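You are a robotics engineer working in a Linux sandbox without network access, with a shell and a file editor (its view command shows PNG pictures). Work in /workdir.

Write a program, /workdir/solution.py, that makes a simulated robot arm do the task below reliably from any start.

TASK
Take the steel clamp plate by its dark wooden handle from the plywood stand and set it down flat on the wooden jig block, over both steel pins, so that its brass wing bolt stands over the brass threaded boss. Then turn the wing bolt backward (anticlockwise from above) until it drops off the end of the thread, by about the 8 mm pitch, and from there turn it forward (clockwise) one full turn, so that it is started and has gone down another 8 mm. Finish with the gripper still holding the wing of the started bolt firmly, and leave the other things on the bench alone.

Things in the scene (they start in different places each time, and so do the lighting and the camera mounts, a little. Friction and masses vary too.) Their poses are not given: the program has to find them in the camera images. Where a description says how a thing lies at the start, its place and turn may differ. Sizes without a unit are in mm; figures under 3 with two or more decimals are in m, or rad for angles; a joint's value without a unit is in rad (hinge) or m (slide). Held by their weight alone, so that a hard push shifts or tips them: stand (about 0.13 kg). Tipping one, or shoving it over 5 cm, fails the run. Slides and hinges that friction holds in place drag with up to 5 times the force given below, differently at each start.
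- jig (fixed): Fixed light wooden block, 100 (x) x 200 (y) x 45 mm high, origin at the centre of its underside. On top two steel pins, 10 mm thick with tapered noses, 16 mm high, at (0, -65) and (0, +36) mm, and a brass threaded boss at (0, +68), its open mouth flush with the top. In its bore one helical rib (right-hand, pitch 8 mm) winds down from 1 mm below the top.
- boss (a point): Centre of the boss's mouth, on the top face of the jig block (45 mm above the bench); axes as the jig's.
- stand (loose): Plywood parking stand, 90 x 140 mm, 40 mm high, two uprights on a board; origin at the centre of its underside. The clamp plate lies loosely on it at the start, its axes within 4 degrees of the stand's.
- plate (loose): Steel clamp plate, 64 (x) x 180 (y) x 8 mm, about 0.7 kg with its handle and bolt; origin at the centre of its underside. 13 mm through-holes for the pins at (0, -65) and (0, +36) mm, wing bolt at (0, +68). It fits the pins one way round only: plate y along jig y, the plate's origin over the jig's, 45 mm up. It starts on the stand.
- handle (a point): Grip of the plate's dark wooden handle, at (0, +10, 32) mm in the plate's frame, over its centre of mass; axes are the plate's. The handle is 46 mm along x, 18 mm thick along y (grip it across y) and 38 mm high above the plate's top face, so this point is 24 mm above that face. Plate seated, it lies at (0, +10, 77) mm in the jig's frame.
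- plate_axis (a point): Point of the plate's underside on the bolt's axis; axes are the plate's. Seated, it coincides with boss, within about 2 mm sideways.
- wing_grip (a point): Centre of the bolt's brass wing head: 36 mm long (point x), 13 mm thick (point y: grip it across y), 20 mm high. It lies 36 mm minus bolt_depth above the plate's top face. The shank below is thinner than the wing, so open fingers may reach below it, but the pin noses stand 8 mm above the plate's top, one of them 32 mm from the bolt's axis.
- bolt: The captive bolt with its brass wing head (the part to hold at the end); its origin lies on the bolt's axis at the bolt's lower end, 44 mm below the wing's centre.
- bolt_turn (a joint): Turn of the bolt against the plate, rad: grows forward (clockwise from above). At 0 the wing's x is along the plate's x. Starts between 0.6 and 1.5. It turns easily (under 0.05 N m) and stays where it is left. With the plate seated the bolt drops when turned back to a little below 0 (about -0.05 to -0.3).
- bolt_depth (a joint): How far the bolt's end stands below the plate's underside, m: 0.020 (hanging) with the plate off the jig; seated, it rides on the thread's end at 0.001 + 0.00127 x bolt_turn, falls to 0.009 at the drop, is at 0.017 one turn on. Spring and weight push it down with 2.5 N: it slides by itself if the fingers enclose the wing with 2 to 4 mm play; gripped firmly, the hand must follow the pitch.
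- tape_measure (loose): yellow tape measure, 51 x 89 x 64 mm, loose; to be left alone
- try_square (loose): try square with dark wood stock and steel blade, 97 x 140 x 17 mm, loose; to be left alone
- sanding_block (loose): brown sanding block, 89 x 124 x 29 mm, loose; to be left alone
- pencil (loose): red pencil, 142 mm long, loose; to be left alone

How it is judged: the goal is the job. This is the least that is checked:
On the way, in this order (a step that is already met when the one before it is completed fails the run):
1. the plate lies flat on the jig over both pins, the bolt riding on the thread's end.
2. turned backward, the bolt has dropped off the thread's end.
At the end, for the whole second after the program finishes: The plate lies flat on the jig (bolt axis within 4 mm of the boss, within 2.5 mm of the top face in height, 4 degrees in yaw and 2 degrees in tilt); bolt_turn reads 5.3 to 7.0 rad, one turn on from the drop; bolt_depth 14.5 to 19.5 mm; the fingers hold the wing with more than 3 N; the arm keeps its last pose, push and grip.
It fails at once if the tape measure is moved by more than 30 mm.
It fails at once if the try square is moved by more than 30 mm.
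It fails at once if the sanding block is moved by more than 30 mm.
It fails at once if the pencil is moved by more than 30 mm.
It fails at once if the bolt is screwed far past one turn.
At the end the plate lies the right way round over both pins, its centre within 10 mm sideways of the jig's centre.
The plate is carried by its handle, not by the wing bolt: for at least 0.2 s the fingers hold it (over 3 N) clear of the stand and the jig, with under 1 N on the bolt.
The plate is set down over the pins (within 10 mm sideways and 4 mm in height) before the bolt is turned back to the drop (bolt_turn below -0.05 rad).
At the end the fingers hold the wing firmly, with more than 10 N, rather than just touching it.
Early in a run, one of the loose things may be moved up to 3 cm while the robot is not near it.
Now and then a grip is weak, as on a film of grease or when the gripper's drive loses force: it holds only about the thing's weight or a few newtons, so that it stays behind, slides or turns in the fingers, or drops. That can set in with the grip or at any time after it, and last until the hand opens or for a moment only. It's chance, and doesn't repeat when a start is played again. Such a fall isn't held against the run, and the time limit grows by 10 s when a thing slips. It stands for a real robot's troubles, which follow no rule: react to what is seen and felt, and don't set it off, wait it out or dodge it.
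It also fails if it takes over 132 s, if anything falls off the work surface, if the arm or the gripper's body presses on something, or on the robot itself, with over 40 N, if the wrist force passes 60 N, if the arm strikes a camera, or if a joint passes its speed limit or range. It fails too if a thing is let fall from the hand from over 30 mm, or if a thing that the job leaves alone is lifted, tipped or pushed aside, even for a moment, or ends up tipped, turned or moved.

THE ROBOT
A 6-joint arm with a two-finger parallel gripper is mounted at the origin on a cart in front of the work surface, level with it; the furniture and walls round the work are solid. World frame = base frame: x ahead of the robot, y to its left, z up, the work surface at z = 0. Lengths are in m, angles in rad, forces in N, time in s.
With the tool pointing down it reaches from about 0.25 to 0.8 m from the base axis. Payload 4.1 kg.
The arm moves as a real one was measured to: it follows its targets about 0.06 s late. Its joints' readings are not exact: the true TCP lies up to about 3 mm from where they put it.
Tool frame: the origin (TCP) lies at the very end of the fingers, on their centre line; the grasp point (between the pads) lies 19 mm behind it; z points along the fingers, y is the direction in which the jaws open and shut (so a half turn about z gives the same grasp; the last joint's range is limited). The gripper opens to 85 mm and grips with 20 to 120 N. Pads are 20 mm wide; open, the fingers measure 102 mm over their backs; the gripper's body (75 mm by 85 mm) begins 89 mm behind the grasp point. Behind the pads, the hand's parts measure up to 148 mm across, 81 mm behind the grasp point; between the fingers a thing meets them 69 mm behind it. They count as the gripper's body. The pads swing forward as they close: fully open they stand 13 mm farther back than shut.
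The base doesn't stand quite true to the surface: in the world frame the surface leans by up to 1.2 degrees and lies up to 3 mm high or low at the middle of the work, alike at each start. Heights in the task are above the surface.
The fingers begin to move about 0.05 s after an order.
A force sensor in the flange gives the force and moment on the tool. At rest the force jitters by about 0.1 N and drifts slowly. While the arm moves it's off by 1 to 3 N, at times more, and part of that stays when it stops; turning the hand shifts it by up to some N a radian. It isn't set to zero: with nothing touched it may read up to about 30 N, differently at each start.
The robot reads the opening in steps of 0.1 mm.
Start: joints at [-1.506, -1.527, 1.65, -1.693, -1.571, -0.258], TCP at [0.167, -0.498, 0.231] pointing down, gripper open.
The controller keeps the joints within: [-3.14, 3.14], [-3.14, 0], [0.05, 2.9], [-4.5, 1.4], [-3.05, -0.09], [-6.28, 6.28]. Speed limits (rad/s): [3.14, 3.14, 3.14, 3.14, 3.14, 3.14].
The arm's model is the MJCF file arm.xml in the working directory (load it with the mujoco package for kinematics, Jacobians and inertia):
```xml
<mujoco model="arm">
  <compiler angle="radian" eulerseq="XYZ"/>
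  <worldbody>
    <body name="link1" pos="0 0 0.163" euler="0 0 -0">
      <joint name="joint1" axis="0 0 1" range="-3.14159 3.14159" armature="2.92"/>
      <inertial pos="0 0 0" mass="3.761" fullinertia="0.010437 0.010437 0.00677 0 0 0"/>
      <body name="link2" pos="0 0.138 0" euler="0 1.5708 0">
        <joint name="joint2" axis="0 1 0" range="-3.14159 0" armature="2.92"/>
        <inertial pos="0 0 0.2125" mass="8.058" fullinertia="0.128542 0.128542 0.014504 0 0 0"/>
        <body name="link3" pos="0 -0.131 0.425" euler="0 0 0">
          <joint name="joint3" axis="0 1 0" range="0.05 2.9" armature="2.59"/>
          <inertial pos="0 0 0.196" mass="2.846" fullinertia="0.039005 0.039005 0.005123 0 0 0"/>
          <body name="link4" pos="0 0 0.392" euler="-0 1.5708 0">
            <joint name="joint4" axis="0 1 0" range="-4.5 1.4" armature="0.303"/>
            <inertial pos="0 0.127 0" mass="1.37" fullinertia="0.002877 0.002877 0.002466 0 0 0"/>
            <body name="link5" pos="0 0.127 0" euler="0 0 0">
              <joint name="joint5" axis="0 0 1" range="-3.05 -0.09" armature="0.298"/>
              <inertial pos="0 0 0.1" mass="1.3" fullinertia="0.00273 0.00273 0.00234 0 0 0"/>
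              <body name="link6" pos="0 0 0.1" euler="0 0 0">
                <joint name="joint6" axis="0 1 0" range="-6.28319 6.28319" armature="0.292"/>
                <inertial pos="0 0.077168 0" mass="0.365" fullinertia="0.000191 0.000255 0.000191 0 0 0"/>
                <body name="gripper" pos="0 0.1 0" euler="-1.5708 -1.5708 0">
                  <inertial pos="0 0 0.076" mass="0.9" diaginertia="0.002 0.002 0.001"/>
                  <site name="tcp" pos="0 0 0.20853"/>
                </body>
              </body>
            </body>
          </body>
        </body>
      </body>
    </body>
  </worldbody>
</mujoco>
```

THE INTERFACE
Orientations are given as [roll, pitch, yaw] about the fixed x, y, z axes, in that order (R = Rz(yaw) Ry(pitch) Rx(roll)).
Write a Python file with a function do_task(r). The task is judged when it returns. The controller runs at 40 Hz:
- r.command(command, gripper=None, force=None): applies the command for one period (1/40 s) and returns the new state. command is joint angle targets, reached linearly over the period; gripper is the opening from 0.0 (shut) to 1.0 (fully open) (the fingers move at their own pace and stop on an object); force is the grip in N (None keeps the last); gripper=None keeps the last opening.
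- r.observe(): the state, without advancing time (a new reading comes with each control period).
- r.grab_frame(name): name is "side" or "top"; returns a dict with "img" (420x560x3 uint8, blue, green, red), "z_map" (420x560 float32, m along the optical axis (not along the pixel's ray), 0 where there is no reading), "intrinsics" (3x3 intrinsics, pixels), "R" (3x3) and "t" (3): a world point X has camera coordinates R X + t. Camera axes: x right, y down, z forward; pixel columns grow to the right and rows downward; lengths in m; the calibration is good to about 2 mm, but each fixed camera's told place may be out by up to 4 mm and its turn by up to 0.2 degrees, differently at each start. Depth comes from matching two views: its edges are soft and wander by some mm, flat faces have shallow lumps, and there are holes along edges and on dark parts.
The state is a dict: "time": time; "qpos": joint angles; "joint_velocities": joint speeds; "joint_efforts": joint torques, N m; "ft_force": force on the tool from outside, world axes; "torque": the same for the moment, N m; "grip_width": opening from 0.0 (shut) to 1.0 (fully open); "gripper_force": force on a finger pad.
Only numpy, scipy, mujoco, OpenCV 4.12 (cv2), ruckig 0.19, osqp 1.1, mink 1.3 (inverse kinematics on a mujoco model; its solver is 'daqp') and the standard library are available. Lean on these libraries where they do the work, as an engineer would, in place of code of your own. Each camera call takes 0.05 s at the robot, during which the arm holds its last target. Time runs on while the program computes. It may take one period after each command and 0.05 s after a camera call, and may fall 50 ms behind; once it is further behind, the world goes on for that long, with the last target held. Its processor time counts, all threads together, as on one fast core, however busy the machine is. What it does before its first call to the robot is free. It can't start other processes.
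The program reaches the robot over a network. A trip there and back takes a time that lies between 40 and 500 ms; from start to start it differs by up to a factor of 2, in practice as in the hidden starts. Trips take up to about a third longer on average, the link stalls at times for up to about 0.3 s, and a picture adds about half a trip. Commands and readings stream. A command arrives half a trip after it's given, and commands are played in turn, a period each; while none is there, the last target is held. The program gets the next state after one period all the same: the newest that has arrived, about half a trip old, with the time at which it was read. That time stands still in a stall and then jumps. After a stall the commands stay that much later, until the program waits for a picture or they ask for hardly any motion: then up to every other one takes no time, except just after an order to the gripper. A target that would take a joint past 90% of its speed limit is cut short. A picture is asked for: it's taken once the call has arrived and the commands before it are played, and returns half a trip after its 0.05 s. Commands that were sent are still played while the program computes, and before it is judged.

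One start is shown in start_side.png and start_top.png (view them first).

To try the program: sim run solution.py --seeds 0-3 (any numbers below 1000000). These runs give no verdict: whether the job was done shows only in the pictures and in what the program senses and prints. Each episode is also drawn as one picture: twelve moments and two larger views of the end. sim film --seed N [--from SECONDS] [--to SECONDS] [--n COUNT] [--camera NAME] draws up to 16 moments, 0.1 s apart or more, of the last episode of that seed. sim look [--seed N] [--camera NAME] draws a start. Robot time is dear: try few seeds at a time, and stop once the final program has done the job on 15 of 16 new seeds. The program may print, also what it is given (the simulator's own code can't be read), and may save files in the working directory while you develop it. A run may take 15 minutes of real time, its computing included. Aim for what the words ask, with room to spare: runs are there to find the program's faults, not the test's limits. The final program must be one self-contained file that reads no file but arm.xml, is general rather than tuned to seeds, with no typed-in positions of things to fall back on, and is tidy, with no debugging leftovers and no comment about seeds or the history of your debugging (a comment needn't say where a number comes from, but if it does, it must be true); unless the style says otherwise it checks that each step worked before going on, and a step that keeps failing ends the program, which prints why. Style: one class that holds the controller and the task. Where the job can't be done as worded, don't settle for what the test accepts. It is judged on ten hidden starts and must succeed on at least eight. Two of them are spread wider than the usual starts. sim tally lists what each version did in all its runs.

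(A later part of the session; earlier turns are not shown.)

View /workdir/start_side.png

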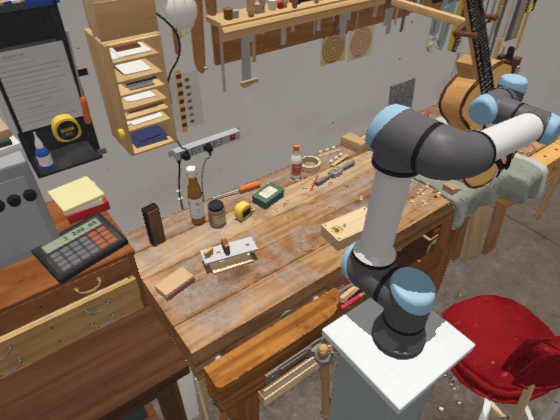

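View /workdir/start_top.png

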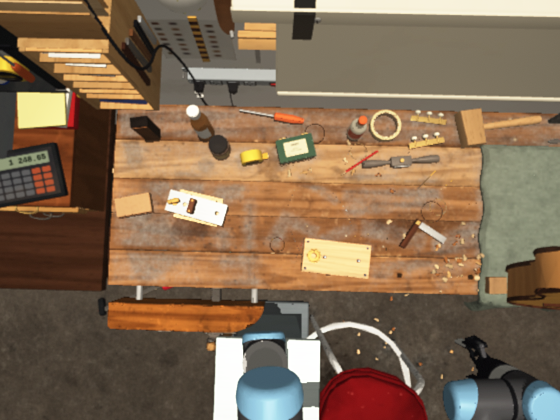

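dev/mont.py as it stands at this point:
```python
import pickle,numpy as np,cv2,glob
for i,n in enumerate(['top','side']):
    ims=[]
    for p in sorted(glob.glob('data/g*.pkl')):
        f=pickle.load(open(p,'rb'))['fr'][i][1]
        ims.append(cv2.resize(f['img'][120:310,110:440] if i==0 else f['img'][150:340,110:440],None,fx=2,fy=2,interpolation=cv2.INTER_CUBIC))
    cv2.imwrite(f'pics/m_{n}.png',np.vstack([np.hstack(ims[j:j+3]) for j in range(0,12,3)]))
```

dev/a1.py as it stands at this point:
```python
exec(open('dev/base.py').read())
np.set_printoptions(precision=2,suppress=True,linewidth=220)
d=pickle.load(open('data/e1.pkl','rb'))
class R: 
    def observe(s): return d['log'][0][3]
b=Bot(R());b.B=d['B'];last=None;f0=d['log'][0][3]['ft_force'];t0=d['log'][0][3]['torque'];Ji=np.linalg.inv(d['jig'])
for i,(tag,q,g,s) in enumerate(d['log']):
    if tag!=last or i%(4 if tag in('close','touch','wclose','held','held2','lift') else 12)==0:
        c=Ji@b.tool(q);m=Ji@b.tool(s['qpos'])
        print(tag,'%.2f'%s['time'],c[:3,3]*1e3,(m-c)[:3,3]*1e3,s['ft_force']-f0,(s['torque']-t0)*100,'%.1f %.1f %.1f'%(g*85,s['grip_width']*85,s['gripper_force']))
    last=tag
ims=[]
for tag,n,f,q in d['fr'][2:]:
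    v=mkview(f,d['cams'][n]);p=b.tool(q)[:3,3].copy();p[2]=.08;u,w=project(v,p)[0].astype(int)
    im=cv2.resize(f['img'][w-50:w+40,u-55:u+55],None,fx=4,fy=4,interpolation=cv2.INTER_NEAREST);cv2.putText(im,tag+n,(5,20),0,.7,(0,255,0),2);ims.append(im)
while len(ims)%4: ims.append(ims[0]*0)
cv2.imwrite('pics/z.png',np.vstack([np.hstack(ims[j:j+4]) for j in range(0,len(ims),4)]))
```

```bash
cd /workdir; cat > solution.py <<'E'
"""Seat the clamp plate on the jig and start its wing bolt.

Poses are 4x4 matrices in the bench frame (z = 0 on the work surface, as the
cameras see it). The cameras are too coarse in absolute terms to hit the pins,
so the plate is measured again in the hand, over the jig. Every move into
contact stays only a little ahead of the newest joint reading, which bounds the
force however late the link is.
"""
from collections import deque
from types import SimpleNamespace

import cv2
import mink
import mujoco
import numpy as np
import ruckig
from scipy.optimize import least_squares
from scipy.spatial.transform import Rotation

MM = 1e-3
DEG = np.pi / 180
PERIOD = 1 / 40

# The parts.
JIG = (100 * MM, 200 * MM, 45 * MM)
PLATE = (64 * MM, 180 * MM, 8 * MM)
STAND_HEIGHT = 40 * MM
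PIN_HEIGHT = 16 * MM
HANDLE_Y = 10 * MM
HANDLE_TOP = 46 * MM            # above the plate's underside
BOLT_Y = 68 * MM
WING_TOP = 54 * MM              # above the bolt's lower end
HANGING_DEPTH = 20 * MM
RIDING_DEPTH = 1 * MM           # at bolt turn 0
PITCH = 8 * MM
LEAD = PITCH / (2 * np.pi)      # descent per radian
DROP_TURN = -0.175              # middle of the range in which the bolt drops

# The robot.
STROKE = 85 * MM
STIFFNESS = 12 / MM             # of the arm at the fingertips, roughly
MOMENT_ARM = 0.31               # moment read per newton of side force there
WRIST_RANGE = 6.0               # usable range of the last joint

# The way the job is done.
HANDLE_GRIP = 18 * MM           # fingertips above the plate's underside
HANDLE_OPENING, HANDLE_FORCE = 42 * MM, 80.0
WING_GRIP = 17 * MM             # fingertips below the wing's top
WING_OPENING, WING_LOOSE, WING_FORCE = 36 * MM, 16 * MM, 40.0
CARRY_HEIGHT = 95 * MM          # of the plate's underside
HOVER_HEIGHT = 130 * MM         # of the empty hand
SECOND_VIEW_TURN = -0.9
BACK_TURN = -0.55               # of the hand; the loosely held wing trails it
MIN_SUPPORT = 0.5               # share of an outline that a fit must explain
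TRIES = 4


def pose(position=(0, 0, 0), rotvec=(0, 0, 0)):
    matrix = np.eye(4)
    matrix[:3, :3] = cv2.Rodrigues(np.array(rotvec, float))[0]
    matrix[:3, 3] = position
    return matrix


def along_z(distance):
    return pose((0, 0, distance))


def planar(x, y, yaw):
    return pose((x, y, 0), (0, 0, yaw))


def apply(matrix, points):
    return np.asarray(points) @ matrix[:3, :3].T + matrix[:3, 3]


def rotvec_of(matrix):
    return Rotation.from_matrix(matrix[:3, :3]).as_rotvec()


def yaw_of(matrix):
    return np.arctan2(matrix[1, 0], matrix[0, 0])


def tilt_of(matrix):
    return np.arccos(min(abs(matrix[2, 2]), 1.0))


def grid(xs, ys, z):
    return np.array([(x, y, z) for x in xs for y in ys])


def beyond(vector, deadband):
    """The part of a vector that exceeds a deadband."""
    return vector * max(0.0, 1 - deadband / (np.linalg.norm(vector) + 1e-9))


inv = np.linalg.inv
POINT_DOWN = pose(rotvec=(np.pi, 0, 0))
GRASP = pose((0, HANDLE_Y, HANDLE_GRIP)) @ POINT_DOWN   # tool in plate frame


class ClampJob:
    """The arm's controller, the vision and the task."""

    def __init__(self, robot):
        model = mujoco.MjModel.from_xml_path("arm.xml")
        self.arm = mink.Configuration(model)
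        self.tcp_task = mink.FrameTask("tcp", "site", 1.0, 0.3)
        self.limits = [mink.ConfigurationLimit(model)]
        self.robot = robot
        self.state = robot.observe()
        self.fresh = True               # the last period brought a new reading
        self.wrenches = deque(maxlen=6)
        self.zero = np.zeros(6)
        self.lag = 0.5                  # from a command to reading its effect
        self.park_q = np.array(self.state["qpos"])
        self.q = self.park_q.copy()
        self.opening, self.squeeze = STROKE, HANDLE_FORCE
        self.bench = np.eye(4)          # bench frame in the robot's frame
        self.cameras = {}               # name -> bench-to-camera matrix
        self.target = self.tool_at(self.q)
        self.jig = self.plate = self.stand = None
        self.turn = None                # bolt turn; at the wing, the hand's

    def note(self, text):
        print(f"{self.state['time']:6.1f} s  {text}")

    # ------------------------------------------------------------ control

    def tool_at(self, q):
        self.arm.update(q)
        tcp = self.arm.get_transform_frame_to_world("tcp", "site")
        return inv(self.bench) @ tcp.as_matrix()

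    def tool(self):
        return self.tool_at(self.state["qpos"])

    def set_bench(self, bench):
        self.bench = bench
        self.target = self.tool_at(self.q)

    def joints_for(self, target, q):
        self.arm.update(q)
        self.tcp_task.set_target(mink.SE3.from_matrix(self.bench @ target))
        for _ in range(30):
            step = mink.solve_ik(self.arm, [self.tcp_task], 1.0, "daqp", 1e-9,
                                 limits=self.limits)
            self.arm.integrate_inplace(step, 1.0)
            if np.abs(self.tcp_task.compute_error(self.arm)).max() < 1e-5:
                return self.arm.q.copy()
        raise RuntimeError(f"the arm cannot reach {target[:3, 3].round(3)}")

    def tick(self, target=None):
        """Command one period, to a new tool pose if one is given."""
        if target is not None:
            self.q = self.joints_for(target, self.q)
            self.target = target
        state = self.robot.command(self.q, self.opening / STROKE, self.squeeze)
        self.fresh = state["time"] > self.state["time"]
        self.state = state
        if self.fresh:
            self.wrenches.append(np.r_[state["ft_force"], state["torque"]])

    def wait(self, seconds, until=None):
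        """Hold still for that many seconds of readings, or until told."""
        end = self.state["time"] + seconds
        while self.state["time"] < end:
            self.tick()
            if until and until():
                return True
        return False

    def tare(self):
        """Let the arm come to rest and take the present load as zero."""
        self.wait(2.0, lambda: np.abs(self.state["qpos"] - self.q).max() < 0.004
                  and np.abs(self.state["joint_velocities"]).max() < 0.01)
        self.wait(0.15)
        self.zero = np.mean(self.wrenches, axis=0)

    def load(self):
        """Force and moment on the tool since the last tare."""
        return np.mean(list(self.wrenches)[-2:], axis=0) - self.zero

    def side_force(self):
        """Side force at the fingertips, from the moment, which drifts less."""
        moment = self.load()[3:]
        return np.array([-moment[1], moment[0], 0.0]) / MOMENT_ARM

    def give_way(self, force):
        """One period's shift towards a force, slow enough for the link."""
        if not self.fresh:
            return np.zeros(3)
        return force * PERIOD / (STIFFNESS * 1.2 * self.lag)

    @staticmethod
    def progress(cruise_time):
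        """Jerk-limited run from 0 to 1, one value for each period."""
        speed = 1 / max(cruise_time, 0.05)
        request = ruckig.InputParameter(1)
        request.target_position = [1.0]
        request.max_velocity = [speed]
        request.max_acceleration = [3 * speed]
        request.max_jerk = [20 * speed]
        path = ruckig.Trajectory(1)
        ruckig.Ruckig(1).calculate(request, path)
        times = np.arange(PERIOD, path.duration + PERIOD, PERIOD)
        return [path.at_time(min(t, path.duration))[0][0] for t in times]

    def move(self, goal, speed=0.2, spin=0.0):
        """Straight move; spin says which way round the vertical to turn."""
        start = self.target
        shift = goal[:3, 3] - start[:3, 3]
        rest = rotvec_of(goal @ inv(planar(0, 0, spin) @ start))
        angle = np.linalg.norm(rest + (0, 0, spin))
        for s in self.progress(max(np.linalg.norm(shift) / speed, angle / 1.3)):
            step = pose(rotvec=s * rest) @ planar(0, 0, s * spin) @ start
            step[:3, 3] = start[:3, 3] + s * shift
            self.tick(step)

    def rise_to(self, height, speed=0.2):
        self.move(along_z(max(height - self.target[2, 3], 0)) @ self.target, speed)

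    def swing(self, goal_q):
        """Joint-space move, for the long ways to and from the parking pose."""
        start = self.q
        for s in self.progress(np.abs(goal_q - start).max() / 1.2):
            self.q = start + s * (goal_q - start)
            self.tick()
        self.target = self.tool_at(self.q)

    def creep(self, distance, ahead, limit, guided=False):
        """Advance along the fingers, at most `ahead` beyond the last reading.

        Returns the tool's pose where it met resistance, or None if it went the
        whole way. If guided, it yields sideways and keeps trying for a while.
        """
        self.tare()
        axis = self.target[:3, 2]
        origin = self.tool()[:3, 3]
        sent, best, best_time = 0.0, 0.0, self.state["time"]
        patience = 0.5 + 2 * self.lag
        while True:
            tool, force = self.tool(), self.load()[:3]
            gone = (tool[:3, 3] - origin) @ axis
            if gone > best + 0.3 * MM:
                best, best_time = gone, self.state["time"]
            pressed = -force @ axis > limit
            stuck = self.state["time"] - best_time > patience
            if stuck or (pressed and not guided):
                return tool
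            if gone > distance - 0.8 * MM:
                return None
            room = 0.0 if pressed else min(gone + ahead, distance) - sent
            step = np.clip(room, 0, 1.5 * ahead * PERIOD / self.lag)
            sent += step
            shift = step * axis
            if guided:
                shift += self.give_way(beyond(force - (force @ axis) * axis, 2.0))
            self.tick(pose(shift) @ self.target)

    def width(self):
        return self.state["grip_width"] * STROKE

    def holding(self):
        return self.width() > 6 * MM

    def gripping_firmly(self):
        return self.holding() and self.state["gripper_force"] > self.squeeze / 2

    def set_opening(self, opening):
        self.opening = opening
        self.wait(2.0, lambda: abs(self.width() - opening) < 1 * MM)

    def grip(self, force):
        """Close gently; True once the pads press firmly on something."""
        self.squeeze = force
        while self.opening > 0:
            self.opening = max(self.opening - 1.5 * MM, 0.0)
            self.tick()
        self.wait(0.6 + self.lag, self.gripping_firmly)
        self.wait(0.15)
        return self.gripping_firmly()

    # ------------------------------------------------------------- vision

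    def look(self):
        """A picture from each camera, top first."""
        views = []
        for name in ("top", "side"):
            frame = self.robot.grab_frame(name)
            if name not in self.cameras:
                told = pose(frame["t"])
                told[:3, :3] = frame["R"]
            depth = frame["z_map"]
            views.append(SimpleNamespace(
                image=frame["img"].astype(np.float32), depth=depth,
                nearest=cv2.erode(np.where(depth > 0, depth, 9), np.ones((3, 3))),
                intrinsics=frame["intrinsics"],
                camera=self.cameras[name] if name in self.cameras else told))
        self.state = self.robot.observe()
        return views

    @staticmethod
    def cloud(view):
        row, col = np.indices(view.depth.shape, np.float32)
        (fx, _, cx), (_, fy, cy), _ = view.intrinsics.astype(np.float32)
        z = view.depth
        points = cv2.merge([(col - cx) / fx * z, (row - cy) / fy * z, z])
        return cv2.transform(points, inv(view.camera)[:3])

    @staticmethod
    def project(view, points):
        """Pixel coordinates and depths of points."""
        rays = apply(view.camera, points) @ view.intrinsics.T
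        return rays[:, :2] / rays[:, 2:], rays[:, 2]

    @staticmethod
    def sample(image, pixels):
        where = pixels.reshape(-1, pixels.shape[-2], 2).astype(np.float32)
        values = cv2.remap(image, where, None, cv2.INTER_LINEAR,
                           borderMode=cv2.BORDER_REPLICATE)
        return values.reshape(pixels.shape[:-1] + image.shape[2:])

    def colours(self, view, body, points):
        return self.sample(view.image, self.project(view, apply(body, points))[0])

    @staticmethod
    def is_steel(colour):
        """Steel is grey in light and shade; wood and brass are not."""
        blue, red = colour[..., 0], colour[..., 2]
        return (np.abs(red - blue) < 0.07 * (red + blue)) & (blue > 35)

    @staticmethod
    def within_reach(view, points):
        x, y, z = np.moveaxis(points, -1, 0)
        return ((view.depth > 0) & (x > 0.25) & (np.hypot(x, y) < 0.8)
                & (np.abs(y) < 0.5) & (z > -0.025) & (z < 0.12))

    @staticmethod
    def plane(points):
        """Pose of the plane through most of the points, at their middle."""
        middle = np.median(points, axis=0)
        terms = np.c_[points[:, :2] - middle[:2], np.ones(len(points))]
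        keep = np.abs(points[:, 2] - middle[2]) < 25 * MM
        for _ in range(6):
            slope = np.linalg.lstsq(terms[keep], points[keep, 2], rcond=None)[0]
            keep = np.abs(points[:, 2] - terms @ slope) < 7 * MM
        return pose((*middle[:2], slope[2]), np.arctan([slope[1], -slope[0], 0]))

    def spot(self, view, evidence, size, name):
        """Rough pose of the box whose top face best covers a pixel mask."""
        left, top, wide, high = cv2.boundingRect(evidence.astype(np.uint8))
        if min(wide, high) < 10:
            raise RuntimeError(f"the {name} is not in sight")
        small = cv2.pyrDown(evidence[top:top + high, left:left + wide]
                            .astype(np.float32))
        pixel = np.median(view.depth[evidence]) / view.intrinsics[0, 0]

        def outside(col, row, angle):
            across = col * np.cos(angle) + row * np.sin(angle)
            along = row * np.cos(angle) - col * np.sin(angle)
            return np.maximum(np.abs(across) * pixel - size[0] / 2,
                              np.abs(along) * pixel - size[1] / 2)

        half = int(np.hypot(*size[:2]) / pixel / 4) + 3
        row, col = 2 * np.mgrid[-half:half + 1, -half:half + 1]
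        matches = []
        for angle in np.arange(0, 180, 5) * DEG:
            gap = outside(col, row, angle)
            face, rim = gap < 0, (gap > 3 * MM) & (gap < 14 * MM)
            kernel = (face / face.sum() - 0.6 * rim / rim.sum()).astype(np.float32)
            scores = cv2.filter2D(small, -1, kernel, borderType=cv2.BORDER_CONSTANT)
            _, score, _, (u, v) = cv2.minMaxLoc(scores)
            matches.append((score, left + 2 * u, top + 2 * v, angle))
        score, u, v, angle = max(matches)
        if score < 0.35:
            raise RuntimeError(f"the {name} is not in sight")

        row, col = np.indices(evidence.shape)
        inner = outside(col - u, row - v, angle) < -5 * MM
        face = self.plane(self.cloud(view)[evidence & inner])
        to_face = inv(view.camera @ face)
        ends = np.array([(u, v, 1), (u + np.cos(angle), v + np.sin(angle), 1)])
        rays = ends @ inv(view.intrinsics).T @ to_face[:3, :3].T
        centre, beside = to_face[:3, 3] - rays * to_face[2, 3] / rays[:, 2:]
        yaw = np.arctan2(*(beside - centre)[1::-1])
        return face @ planar(*centre[:2], yaw) @ along_z(-size[2])

    def spot_jig(self, view):
        points = self.cloud(view)
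        high = np.abs(points[..., 2] - JIG[2]) < 15 * MM
        jig = self.spot(view, self.within_reach(view, points) & high, JIG, "jig")
        boss = grid(np.linspace(-12, 12, 7) * MM,
                    BOLT_Y + np.linspace(-12, 12, 7) * MM, JIG[2])
        return min((jig, jig @ planar(0, 0, np.pi)),
                   key=lambda body: self.colours(view, body, boss)[:, 0].mean())

    def spot_plate(self, view):
        steel = self.within_reach(view, self.cloud(view)) & self.is_steel(view.image)
        plate = self.spot(view, steel, PLATE, "plate")
        patch = np.linspace(-4, 4, 5) * MM
        marks = np.r_[grid(4 * patch, HANDLE_Y + patch, HANDLE_TOP),
                      grid(patch, BOLT_Y + patch, WING_TOP - HANGING_DEPTH)]
        return min((plate, plate @ planar(0, 0, np.pi)), key=lambda body:
                   self.is_steel(self.colours(view, body, marks)).mean())

    def find_edges(self, view, body, size, reach):
        """Edge points within `reach` pixels of the outline of the jig or plate.

        The jig's is the rim of its bright top face. The plate's is its
        silhouette, where grey turns to wood colour, which shadows don't mimic.
        """
        eye = inv(view.camera @ body)[:3, 3]
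        points, outward = [], []
        for axis, sign in ((0, 1), (0, -1), (1, 1), (1, -1)):
            shows_side = size is PLATE and sign * eye[axis] > size[axis] / 2
            half = size[1 - axis] / 2 - 4 * MM
            for place in np.linspace(-half, half, int(half / (2 * MM))):
                point = [place, place, 0.0 if shows_side else size[2]]
                point[axis] = sign * size[axis] / 2
                points.append(point)
                outward.append(sign * np.eye(3)[axis])
        points, outward = np.array(points), np.array(outward)
        pixels, depths = self.project(view, apply(body, points))
        forward = points + MM * np.cross((0, 0, 1), outward)
        tangent = self.project(view, apply(body, forward))[0] - pixels
        normal = np.c_[-tangent[:, 1], tangent[:, 0]]
        normal /= np.linalg.norm(normal, axis=1, keepdims=True)

        offsets = np.arange(-reach, reach + 0.1, 0.25)
        deep, inner, outer = (
            self.sample(view.image, pixels[:, None]
                        + (offsets + d)[:, None] * normal[:, None])
            for d in (-1.5, -0.75, 0.75))
        if size is PLATE:
            rise = (outer - inner) @ (-1, 0, 1)
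            clear = self.is_steel(deep) & (rise > 0.03 * (outer @ (1, 0, 1)) + 2)
        else:
            rise = (inner - outer) @ (1, 1, 0)
            clear = rise > 20
        peak = (rise >= np.roll(rise, 1, axis=1)) & (rise > np.roll(rise, -1, axis=1))
        peak[:, [0, -1]] = False
        score = (peak & clear) * rise * np.exp(-(offsets / reach) ** 2)
        best = score.argmax(axis=1)[:, None]
        weight = np.maximum(rise - 0.6 * np.take_along_axis(rise, best, 1), 0)
        weight *= np.abs(offsets - offsets[best]) < 1.1
        offset = weight @ offsets / (weight.sum(axis=1) + 1e-9)

        visible = self.sample(view.nearest, pixels) > depths - 40 * MM
        found = visible & (score.max(axis=1) > 0)
        on_end = outward[:, 1] != 0
        return SimpleNamespace(
            points=points[found], normal=normal[found], on_end=on_end[found],
            pixels=(pixels + offset[:, None] * normal)[found],
            visible=np.array([(visible & ~on_end).sum(), (visible & on_end).sum()]))

    def fit(self, scene, spread, reach=6):
        """Fit the parameters of scene(x) -> [(view, pose, size)] to the edges.

        `spread` says how far each parameter is expected to lie from zero.
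        Returns them and the support: the share of the visible outline that the
        fit explains, along the long sides or at the ends, whichever is less.
        """
        spread = np.array(spread)
        count = len(spread)

        def misses(x, edges):
            # The further unknowns say how much glare swells each outline.
            return np.concatenate([
                ((self.project(view, apply(body, e.points))[0] - e.pixels)
                 * e.normal).sum(axis=1) + 0.3 * glare for (view, body, _), e, glare
                in zip(scene(x[:count] * spread), edges, x[count:])])

        def cost(x, edges, scale):
            miss = misses(x, edges)
            return np.r_[miss / np.sqrt(1 + (miss / scale) ** 2 / 2), 0.6 * x]

        x = np.zeros(count + len(scene(0 * spread)))
        for pixels in (reach, 4, 2.5, 2):
            edges = [self.find_edges(*item, pixels) for item in scene(x[:count] * spread)]
            x = least_squares(cost, x, args=(edges, pixels / 4), max_nfev=8,
                              ftol=1e-3).x
        hit = np.abs(misses(x, edges)) < 0.7
        on_end = np.concatenate([e.on_end for e in edges])
        visible = np.maximum(sum(e.visible for e in edges), (24, 10))
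        support = np.array([hit[~on_end].sum(), hit[on_end].sum()]) / visible
        return x[:count] * spread, support.min()

    def fit_body(self, views, body, size, spread, reach=6):
        """Refine one body's pose: spread is x, y, z and the turns about them."""
        x, support = self.fit(
            lambda x: [(view, body @ pose(x[:3], x[3:]), size) for view in views],
            spread, reach)
        return body @ pose(x[:3], x[3:]), support

    def wing_turn(self, view):
        """Turn of the hanging bolt: the one that lays the wing over yellow."""
        wing = grid(np.r_[-17:-7:2, 9:19:2] * MM, np.linspace(-5, 5, 5) * MM,
                    WING_TOP - HANGING_DEPTH - 5 * MM)
        return max(np.arange(0.3, 1.8, 0.03), key=lambda turn: np.mean(
            self.colours(view, self.plate @ planar(0, BOLT_Y, -turn), wing)
            @ (-1, 1, 0)))

    def survey(self):
        """Find bench, jig and plate, and bring the two cameras to agree."""
        self.cameras = {}
        began = self.state["time"]
        top, side = views = self.look()
        self.lag = float(np.clip((self.state["time"] - began) / 2, 0.3, 0.8))
        benches = []
        for view in views:
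            points = self.cloud(view)
            surface = self.plane(points[self.within_reach(view, points)])
            benches.append(surface @ planar(*-surface[:2, 3], 0))
            view.camera = view.camera @ benches[-1]

        jig, plate = self.spot_jig(top), self.spot_plate(top)
        jig = planar(*jig[:2, 3], yaw_of(jig))
        plate = along_z(STAND_HEIGHT) @ planar(*plate[:2, 3], yaw_of(plate))
        sliding = (10 * MM, 10 * MM, 0, 0, 0, 4 * DEG)
        jig, _ = self.fit_body([top], jig, JIG, sliding)
        seen, _ = self.fit_body([side], jig, JIG, sliding, reach=8)
        offset = pose(seen[:3, 3] - jig[:3, 3])
        side.camera = side.camera @ offset
        plate, _ = self.fit_body(views, plate, PLATE, sliding)

        def unpack(x):
            return (jig @ planar(*x[:3]), plate @ planar(*x[3:6]),
                    jig @ pose(x[6:9], x[9:]) @ inv(jig))

        def scene(x):
            new_jig, new_plate, skew = unpack(x)
            return [(top, new_jig, JIG), (top, new_plate, PLATE),
                    (side, skew @ new_jig, JIG), (side, skew @ new_plate, PLATE)]

        x, support = self.fit(scene, [3 * MM, 3 * MM, DEG] * 2 + [
            3 * MM, 3 * MM, MM, 0.1 * DEG, 0.1 * DEG, 0.3 * DEG], reach=4)
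        if support < MIN_SUPPORT:
            return False
        self.jig, self.plate, skew = unpack(x)
        self.cameras = {"top": top.camera, "side": side.camera @ skew}
        self.turn = self.wing_turn(top)
        other = inv(benches[0]) @ benches[1] @ offset @ skew
        self.set_bench(benches[0] @ pose(0.4 * other[:3, 3], 0.4 * rotvec_of(other)))
        self.note(f"found jig and plate, bolt turn {self.turn:.2f} rad")
        return True

    def find_plate_again(self):
        """Park the arm out of the way and find the plate, however it lies."""
        self.set_opening(max(self.opening, 26 * MM))
        self.move(self.target @ along_z(-40 * MM))
        self.rise_to(HOVER_HEIGHT + 30 * MM)
        self.swing(self.park_q)
        for _ in range(TRIES):
            views = self.look()
            self.plate, support = self.fit_body(
                views, self.spot_plate(views[0]), PLATE,
                (8 * MM, 8 * MM, 3 * MM, 2 * DEG, 4 * DEG, 4 * DEG))
            if support >= MIN_SUPPORT and tilt_of(self.plate) < 40 * DEG:
                self.note(f"found the plate {self.plate[2, 3] / MM:.0f} mm up, "
                          f"tilted {tilt_of(self.plate) / DEG:.0f} degrees")
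                return
        raise RuntimeError("the plate does not lie where its handle can be taken")

    def look_at_hand(self):
        """Views of the carried plate, each with the tool's pose at the time."""
        self.wait(0.1)
        views = self.look()
        return [(view, self.tool()) for view in views]

    def fit_in_hand(self, shots, grasp):
        """The tool's pose in the plate's frame, or None if it can't be told.

        Also corrects where the bench lies for the arm: the jaws fix the plate
        across the handle, and views at two turns fix the other direction.
        """
        def unpack(x):
            return GRASP @ pose(x[:3], x[3:6]) @ inv(GRASP) @ grasp, planar(*x[6:], 0)

        def scene(x):
            new_grasp, shift = unpack(x)
            return [(view, shift @ tool @ inv(new_grasp), PLATE) for view, tool in shots]

        for slip, reach in ((1, 6), (5, 10)):
            x, support = self.fit(scene, (
                4 * MM * slip, 0.3 * MM, 2 * MM * slip, 0.3 * DEG, DEG * slip,
                0.4 * DEG, 4 * MM, 4 * MM), reach)
            if support >= MIN_SUPPORT:
                return unpack(x)
        return None, None

    # ---------------------------------------------------------- the plate

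    def take_plate(self):
        """Grip the handle and lift the plate level to carrying height."""
        self.opening = HANDLE_OPENING
        gap = HANDLE_TOP - HANDLE_GRIP + 6 * MM
        hover = self.plate @ GRASP @ along_z(-gap)
        hover[2, 3] = max(hover[2, 3] + 30 * MM, HOVER_HEIGHT)
        guess = self.park_q.copy()
        guess[0] = np.arctan2(hover[1, 3], hover[0, 3])
        guess[5] = guess[0] - yaw_of(hover)
        self.swing(self.joints_for(hover, guess))

        self.plate, support = self.fit_body(
            self.look(), self.plate, PLATE, (10 * MM, 10 * MM, 0, 0, 0, 3 * DEG), 10)
        if support < MIN_SUPPORT:
            self.note("the plate is no longer where it was")
            return False
        # A little off centre, to keep the finger's back clear of the wing.
        self.move(self.plate @ planar(0, -1.5 * MM, 0) @ GRASP @ along_z(-gap))
        if self.creep(gap, 3 * MM, 6.0) is not None:
            self.note("a finger met something on the way to the handle")
            return False
        for _ in range(TRIES):
            if self.grip(HANDLE_FORCE):
                break
            self.note("no firm grip on the handle")
            self.set_opening(HANDLE_OPENING)
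        else:
            return False

        if self.stand is None:
            self.stand = self.plate
        height = CARRY_HEIGHT + HANDLE_GRIP
        self.rise_to(height + PLATE[1] / 2 * np.sin(tilt_of(self.plate)), 0.08)
        if tilt_of(self.plate) > DEG:
            level = planar(*self.target[:2, 3], yaw_of(self.plate))
            self.move(along_z(height) @ level @ POINT_DOWN, 0.08)
        self.tare()
        if not self.holding():
            self.note("the plate stayed behind")
            return False
        self.note("lifted the plate")
        return True

    def carry_to(self, place, grasp):
        goal = place @ grasp
        self.move(goal, 0.25, spin=yaw_of(goal) - yaw_of(self.target))

    def measure_over_jig(self, grasp):
        """Bring the plate just over the pins; returns the grasp as seen there."""
        self.carry_to(along_z(CARRY_HEIGHT) @ self.jig
                      @ planar(0, 0, SECOND_VIEW_TURN), grasp)
        shots = self.look_at_hand()
        if not self.holding():
            return None
        grasp, shift = self.fit_in_hand(shots, grasp)
        if grasp is None:
            return None
        over = inv(shift) @ along_z(JIG[2] + PIN_HEIGHT + 12 * MM) @ self.jig
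        self.carry_to(over, grasp)
        shots += self.look_at_hand()
        if not self.holding():
            return None
        grasp, shift = self.fit_in_hand(shots, grasp)
        if grasp is not None:
            self.set_bench(self.bench @ inv(shift))
        return grasp

    def lower_onto_pins(self, grasp):
        """Lower the plate, letting the pins guide it. True if it went home."""
        seated = along_z(JIG[2]) @ self.jig @ grasp
        sag = self.tool()[:3, 3] - self.target[:3, 3]
        gap = PIN_HEIGHT + 5 * MM
        self.move(pose(-sag) @ along_z(gap) @ seated, 0.05)
        contact = self.creep(gap + 6 * MM, 1.8 * MM, 14.0, guided=True)
        height = (self.target if contact is None else contact)[2, 3] - seated[2, 3]
        self.note(f"the plate came to rest {height / MM:+.1f} mm from its seat")
        return height < 4 * MM

    def put_back(self):
        """Return a plate that hangs unrecognisably in the fingers to the stand."""
        self.rise_to(CARRY_HEIGHT + HANDLE_GRIP + 20 * MM)
        self.carry_to(along_z(50 * MM) @ self.stand, GRASP)
        if self.holding():
            self.creep(60 * MM, 2.5 * MM, 12.0)

    def seat_plate(self):
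        """Carry the held plate to the jig, set it over the pins and let go."""
        grasp = GRASP
        for _ in range(TRIES):
            grasp = self.measure_over_jig(grasp)
            if not self.holding():
                self.note("the plate slipped out of the fingers")
                return False
            if grasp is None:
                self.note("the plate has shifted in the fingers")
                self.put_back()
                return False
            if self.lower_onto_pins(grasp):
                break
            self.rise_to(CARRY_HEIGHT + HANDLE_GRIP, 0.08)
        else:
            self.put_back()
            raise RuntimeError("the plate will not go over the pins")
        self.set_opening(26 * MM)
        self.move(along_z(50 * MM) @ self.target, 0.12)
        self.plate, support = self.fit_body(
            self.look(), along_z(JIG[2]) @ self.jig, PLATE,
            (2 * MM, 2 * MM, 2 * MM, DEG, DEG, DEG))
        return support >= MIN_SUPPORT and self.is_seated()

    def is_seated(self):
        error = inv(along_z(JIG[2]) @ self.jig) @ self.plate
        return (np.abs(error[:3, 3]).max() < 3.5 * MM and tilt_of(error) < 3 * DEG
                and abs(yaw_of(error)) < 3 * DEG)

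    def move_plate(self):
        for _ in range(TRIES):
            if self.take_plate() and self.seat_plate():
                self.note("the plate lies flat over both pins")
                return
            self.find_plate_again()
        raise RuntimeError("the plate could not be seated on the jig")

    # ----------------------------------------------------------- the bolt

    def go_to_wing(self):
        """Hover over the wing, with the last joint free for the whole turn."""
        depth = RIDING_DEPTH + LEAD * self.turn
        axis = apply(self.plate, (0, BOLT_Y, 0))[:2]
        yaw = yaw_of(self.plate) - self.turn
        spin = (yaw - yaw_of(self.target) + np.pi / 2) % np.pi - np.pi / 2
        if self.q[5] - spin - self.turn + DROP_TURN + 2 * np.pi > WRIST_RANGE:
            spin += np.pi
        goal = planar(*axis, yaw_of(self.target) + spin) @ POINT_DOWN
        goal[2, 3] = JIG[2] + WING_TOP - depth + 9 * MM
        self.opening = 0.0
        self.move(goal, spin=spin)

    def touch_wing(self, distance):
        """Height of the wing's top, felt with the shut fingertips."""
        self.set_opening(0.0)
        contact = self.creep(distance, 1.5 * MM, 4.0)
        if contact is None:
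            raise RuntimeError("the wing is not over the boss")
        self.move(along_z(contact[2, 3] + 2 * MM - self.target[2, 3]) @ self.target)
        return contact[2, 3]

    def enclose_wing(self):
        """From just above the wing, take it loosely between centred fingers."""
        self.squeeze = 20.0
        self.set_opening(WING_OPENING)
        if self.creep(WING_GRIP + 2 * MM, 3 * MM, 6.0) is not None:
            raise RuntimeError("the fingers do not pass beside the wing")
        self.tare()
        for _ in range(int(6 / PERIOD)):
            force = self.side_force()
            if np.linalg.norm(force) < 2.5:
                if self.width() < WING_LOOSE + 0.5 * MM:
                    return
                pace = 1.0 if self.opening > WING_LOOSE + 7 * MM else 0.25
                self.opening = max(self.opening - pace * MM, WING_LOOSE)
            self.tick(pose(self.give_way(beyond(force, 0.3))) @ self.target)
        raise RuntimeError("the fingers do not close round the wing")

    def turn_wing(self, goal, firmly):
        """Turn the hand to a bolt turn, following the pitch and staying centred.

        Returns False, back at the turn last held, if a firm grip gives way.
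        """
        start, wrist = self.turn, self.q[5]
        for s in self.progress(abs(goal - start) / 1.0):
            if firmly and not self.gripping_firmly():
                held = start + self.state["qpos"][5] - wrist
                self.opening = WING_LOOSE + 4 * MM
                self.turn_wing(held, firmly=False)
                return False
            step = start + s * (goal - start) - self.turn
            force = beyond(self.side_force(), 0.3)
            if firmly:
                force = force + beyond(self.load()[:3] * (0, 0, 1), 6.0)
            if np.linalg.norm(force) > 30 or abs(self.load()[5]) > 1.0:
                raise RuntimeError("the bolt has jammed")
            shift = self.give_way(force) - (0, 0, LEAD * step)
            self.tick(pose(shift) @ self.target @ planar(0, 0, step))
            self.turn += step
        return True

    def turn_back_to_drop(self):
        """Turn the bolt back and make sure, by touch, that it has dropped."""
        self.go_to_wing()
        riding_top = self.touch_wing(18 * MM) + LEAD * self.turn   # at turn 0
        for attempt in range(TRIES):
            self.enclose_wing()
            self.turn_wing(BACK_TURN - 0.15 * attempt, firmly=False)
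            self.set_opening(WING_LOOSE + 8 * MM)
            undropped = riding_top - LEAD * self.turn
            self.rise_to(undropped + 1.5 * MM, 0.08)
            self.tare()
            drop = undropped - self.touch_wing(PITCH + 6 * MM)
            self.note(f"turned back; the bolt has dropped {drop / MM:.1f} mm")
            if drop > PITCH - 2.5 * MM:
                return
        raise RuntimeError("the bolt does not drop off the thread's end")

    def start_thread(self):
        """Turn the dropped bolt one full turn forward and keep hold of it."""
        self.enclose_wing()
        goal = DROP_TURN + 2 * np.pi
        height, expected = self.target[2, 3], LEAD * (goal - self.turn)
        for _ in range(TRIES):
            if self.grip(WING_FORCE) and self.turn_wing(goal, firmly=True):
                self.wait(self.lag + 0.3)
                if self.gripping_firmly():
                    break
            self.note("the grip on the wing is weak")
            self.set_opening(WING_LOOSE + 4 * MM)
        else:
            raise RuntimeError("the fingers cannot hold the wing firmly")
        descent = height - self.tool()[2, 3]
        if abs(descent - expected) > 2.5 * MM:
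            raise RuntimeError(f"the bolt went down {descent / MM:.1f} mm, "
                               f"not {expected / MM:.1f} mm")
        self.note(f"turned forward, {descent / MM:.1f} mm down; holding the wing "
                  f"with {self.state['gripper_force']:.0f} N")

    def run(self):
        if not any(self.survey() for _ in range(TRIES)):
            raise RuntimeError("the cameras do not show jig and plate clearly")
        self.move_plate()
        self.turn_back_to_drop()
        self.start_thread()


def do_task(r):
    try:
        ClampJob(r).run()
    except RuntimeError as reason:
        print(f"Stopped: {reason}.")
E
cat > dev/off.py <<'E'
import sys,pickle,glob,time;sys.path.insert(0,'.')
from solution import *
np.set_printoptions(precision=2,suppress=True,linewidth=200)
class R:
    def __init__(s,d): s.s=d['s'];s.f=dict(d['fr'][:2])
    def observe(s): return s.s
    def grab_frame(s,n): return s.f[n]
of=ClampJob.fit
def fit(s,*a,**k):
    x,sup=of(s,*a,**k);print('%.2f'%sup,end=' ');s.lx=x;return x,sup
ClampJob.fit=fit
def draw(j,v,items,ctr,z=7):
    u,w=j.project(v,[ctr])[0][0].astype(int);u0,w0=u-45,w-30
    im=cv2.resize(v.image[w0:w0+60,u0:u0+90].astype(np.uint8),None,fx=z,fy=z,interpolation=cv2.INTER_NEAREST)
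    P=lambda p:tuple(((p-(u0,w0)+.5)*z).astype(int))
    for T,size in items:
        e=j.find_edges(v,T,size,2)
        for p in j.project(v,apply(T,e.points))[0]: cv2.circle(im,P(p),1,(255,0,0),-1)
        for p in e.pixels: cv2.circle(im,P(p),1,(0,200,0),-1)
        if size is PLATE:
            a,b=j.project(v,apply(T@planar(0,BOLT_Y,-j.turn),[(-.018,0,.034),(.018,0,.034)]))[0];cv2.line(im,P(a),P(b),(0,0,255),1)
    return im
if __name__=='__main__':
  ims=[]
  for p in sorted(glob.glob('data/g*.pkl')):
    j=ClampJob(R(pickle.load(open(p,'rb'))));t=time.time();j.survey()
    print(p,'%.1fs'%(time.time()-t),j.jig[:2,3]*1e3,'%.1f'%(yaw_of(j.jig)/DEG),j.plate[:2,3]*1e3,'%.1f'%(yaw_of(j.plate)/DEG),j.lx[6:9]*1e3,j.lx[9:]/DEG,apply(j.bench,(.5,0,0))*1e3)
    V=j.look();sp=j.spot_plate(V[0]);T,s=j.fit_body(V,sp,PLATE,(8*MM,8*MM,3*MM,2*DEG,4*DEG,4*DEG));E=inv(j.plate)@T;print('  6dof',E[:3,3]*1e3,rotvec_of(E)/DEG,(inv(j.plate)@sp)[:3,3]*1e3,rotvec_of(inv(j.plate)@sp)/DEG)
    ims.append(draw(j,V[0],[(j.plate,PLATE)],j.plate[:3,3]))
  cv2.imwrite('pics/z.png',np.vstack([np.hstack(ims[j:j+3]) for j in range(0,12,3)]))
E
OMP_NUM_THREADS=1 python3 dev/off.py
```

View /workdir/pics/z.png

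```text
1.00 1.00 0.91 0.97    0.0 s  found jig and plate, bolt turn 1.41 rad
data/g00.pkl 0.7s [ 509.58 -158.11] -19.6 [555.77 300.96] 33.6 [ 1.   -1.1  -0.93] [0.03 0.03 0.22] [497.62   1.12  -4.91]
0.94   6dof [-0.09  0.08  0.34] [ 0.2  -0.11  0.09] [-2.86 -2.46  1.12] [-0.23  0.47  2.33]
1.00 1.00 0.93 0.97    0.0 s  found jig and plate, bolt turn 0.93 rad
data/g01.pkl 1.7s [ 535.55 -119.43] 18.0 [539.83 271.93] -16.2 [ 0.08 -0.44 -0.13] [ 0.06 -0.01 -0.16] [501.03  -3.35  -4.8 ]
0.93   6dof [-0.19 -0.02  0.19] [-0.13  1.43 -0.  ] [1.12 2.34 0.71] [-1.4   5.28  2.23]
1.00 0.99 0.94 0.97    0.0 s  found jig and plate, bolt turn 0.99 rad
data/g02.pkl 0.7s [ 550.55 -249.52] 3.2 [530.14 115.24] -8.2 [-0.25  0.62  0.36] [-0.01  0.01 -0.33] [501.18  -0.28  -0.3 ]
0.95   6dof [-0.03  0.   -0.07] [0.04 0.73 0.  ] [ 2.01 -1.79  0.47] [ 0.28  0.26 -2.06]
1.00 1.00 0.81 0.90    0.0 s  found jig and plate, bolt turn 1.47 rad
data/g03.pkl 0.7s [ 522.77 -175.48] -2.1 [466.72 172.41] 9.5 [-0.15 -0.27  0.02] [-0.03  0.02  0.29] [501.66   1.18  -3.23]
0.70   6dof [ 0.35 -0.79 -0.83] [0.04 1.76 0.05] [ 1.19 -0.41  0.54] [ 1.21  2.64 -0.18]
1.00 0.98 0.83 0.95    0.0 s  found jig and plate, bolt turn 1.02 rad
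data/g04.pkl 0.7s [ 527.08 -231.89] -17.1 [532.97  98.4 ] -11.2 [-0.51  0.27  0.27] [-0.06 -0.02  0.32] [501.94  -0.57  -4.69]
0.91   6dof [ 0.21 -0.07 -0.42] [0.42 0.76 0.28] [-0.46 -0.2   0.11] [0.79 1.85 0.01]
1.00 0.96 0.88 0.94    0.0 s  found jig and plate, bolt turn 1.41 rad
data/g05.pkl 0.6s [ 600.69 -189.12] -7.2 [626.07  90.12] -6.5 [-0.3   0.07  0.01] [-0.04 -0.01  0.37] [499.85   0.38  -1.9 ]
0.92   6dof [ 0.14 -0.06 -0.35] [0.52 0.61 0.23] [-0.64 -1.97  0.24] [3.42 2.32 1.01]
1.00 1.00 0.90 0.94    0.0 s  found jig and plate, bolt turn 0.66 rad
data/g06.pkl 0.7s [ 471.56 -104.92] -4.9 [580.66 293.26] -5.3 [-0.54  0.68  0.61] [-0.03  0.03 -0.15] [500.83   0.75   0.08]
0.88   6dof [ 0.02  0.04 -0.22] [-0.    1.21  0.02] [-0.15  1.36 -0.27] [ 1.3  -0.86  2.49]
1.00 0.98 0.95 0.98    0.0 s  found jig and plate, bolt turn 0.87 rad
data/g07.pkl 0.6s [576.23 -61.18] -10.8 [446.   169.52] -11.5 [ 0.68 -0.67 -0.33] [ 0.07  0.11 -0.19] [499.41   0.96  -4.67]
0.95   6dof [-0.32 -0.03  0.72] [-0.23  1.18 -0.08] [-1.35 -1.86 -0.16] [-0.21 -0.37  1.09]
1.00 1.00 0.64 0.98    0.0 s  found jig and plate, bolt turn 0.96 rad
data/g08.pkl 0.7s [ 531.75 -143.32] -7.4 [416.82 279.77] 15.3 [ 1.28 -1.57 -1.17] [0.14 0.08 0.02] [498.55  -1.26   0.98]
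0.95   6dof [-0.23  0.14  0.85] [ 0.33 -0.2   0.1 ] [-1.67 -0.33  0.11] [ 1.63  0.59 -0.52]
1.00 1.00 0.85 0.92    0.0 s  found jig and plate, bolt turn 0.63 rad
data/g09.pkl 0.9s [ 535.21 -143.18] 11.0 [476.37  99.96] -12.0 [ 0.05 -0.45 -0.09] [ 0.03  0.03 -0.  ] [499.03   1.65  -4.55]
0.84   6dof [-0.16  0.01  0.25] [0.05 0.97 0.01] [ 1.83 -0.3   0.74] [ 2.32 -0.1  -1.99]
1.00 1.00 0.91 0.95    0.0 s  found jig and plate, bolt turn 1.14 rad
data/g10.pkl 0.7s [ 538.75 -143.64] -14.2 [446.19  67.28] -6.8 [ 0.35 -0.34 -0.13] [ 0.02  0.07 -0.04] [500.75   0.64  -5.18]
0.90   6dof [-0.2   0.11  0.48] [-0.17  0.49 -0.05] [-1.73 -0.91  0.58] [-1.   -1.65  0.35]
1.00 0.95 0.95 0.97    0.0 s  found jig and plate, bolt turn 1.08 rad
data/g11.pkl 0.7s [ 509.78 -265.  ] 3.9 [467.27 124.73] 3.1 [-0.36  0.79  0.45] [-0.08  0.01  0.15] [507.48  -0.73  -6.85]
0.96   6dof [-0.04 -0.01 -0.19] [-0.1   1.1  -0.03] [1.39 1.34 0.55] [1.84 1.93 3.2 ]
```

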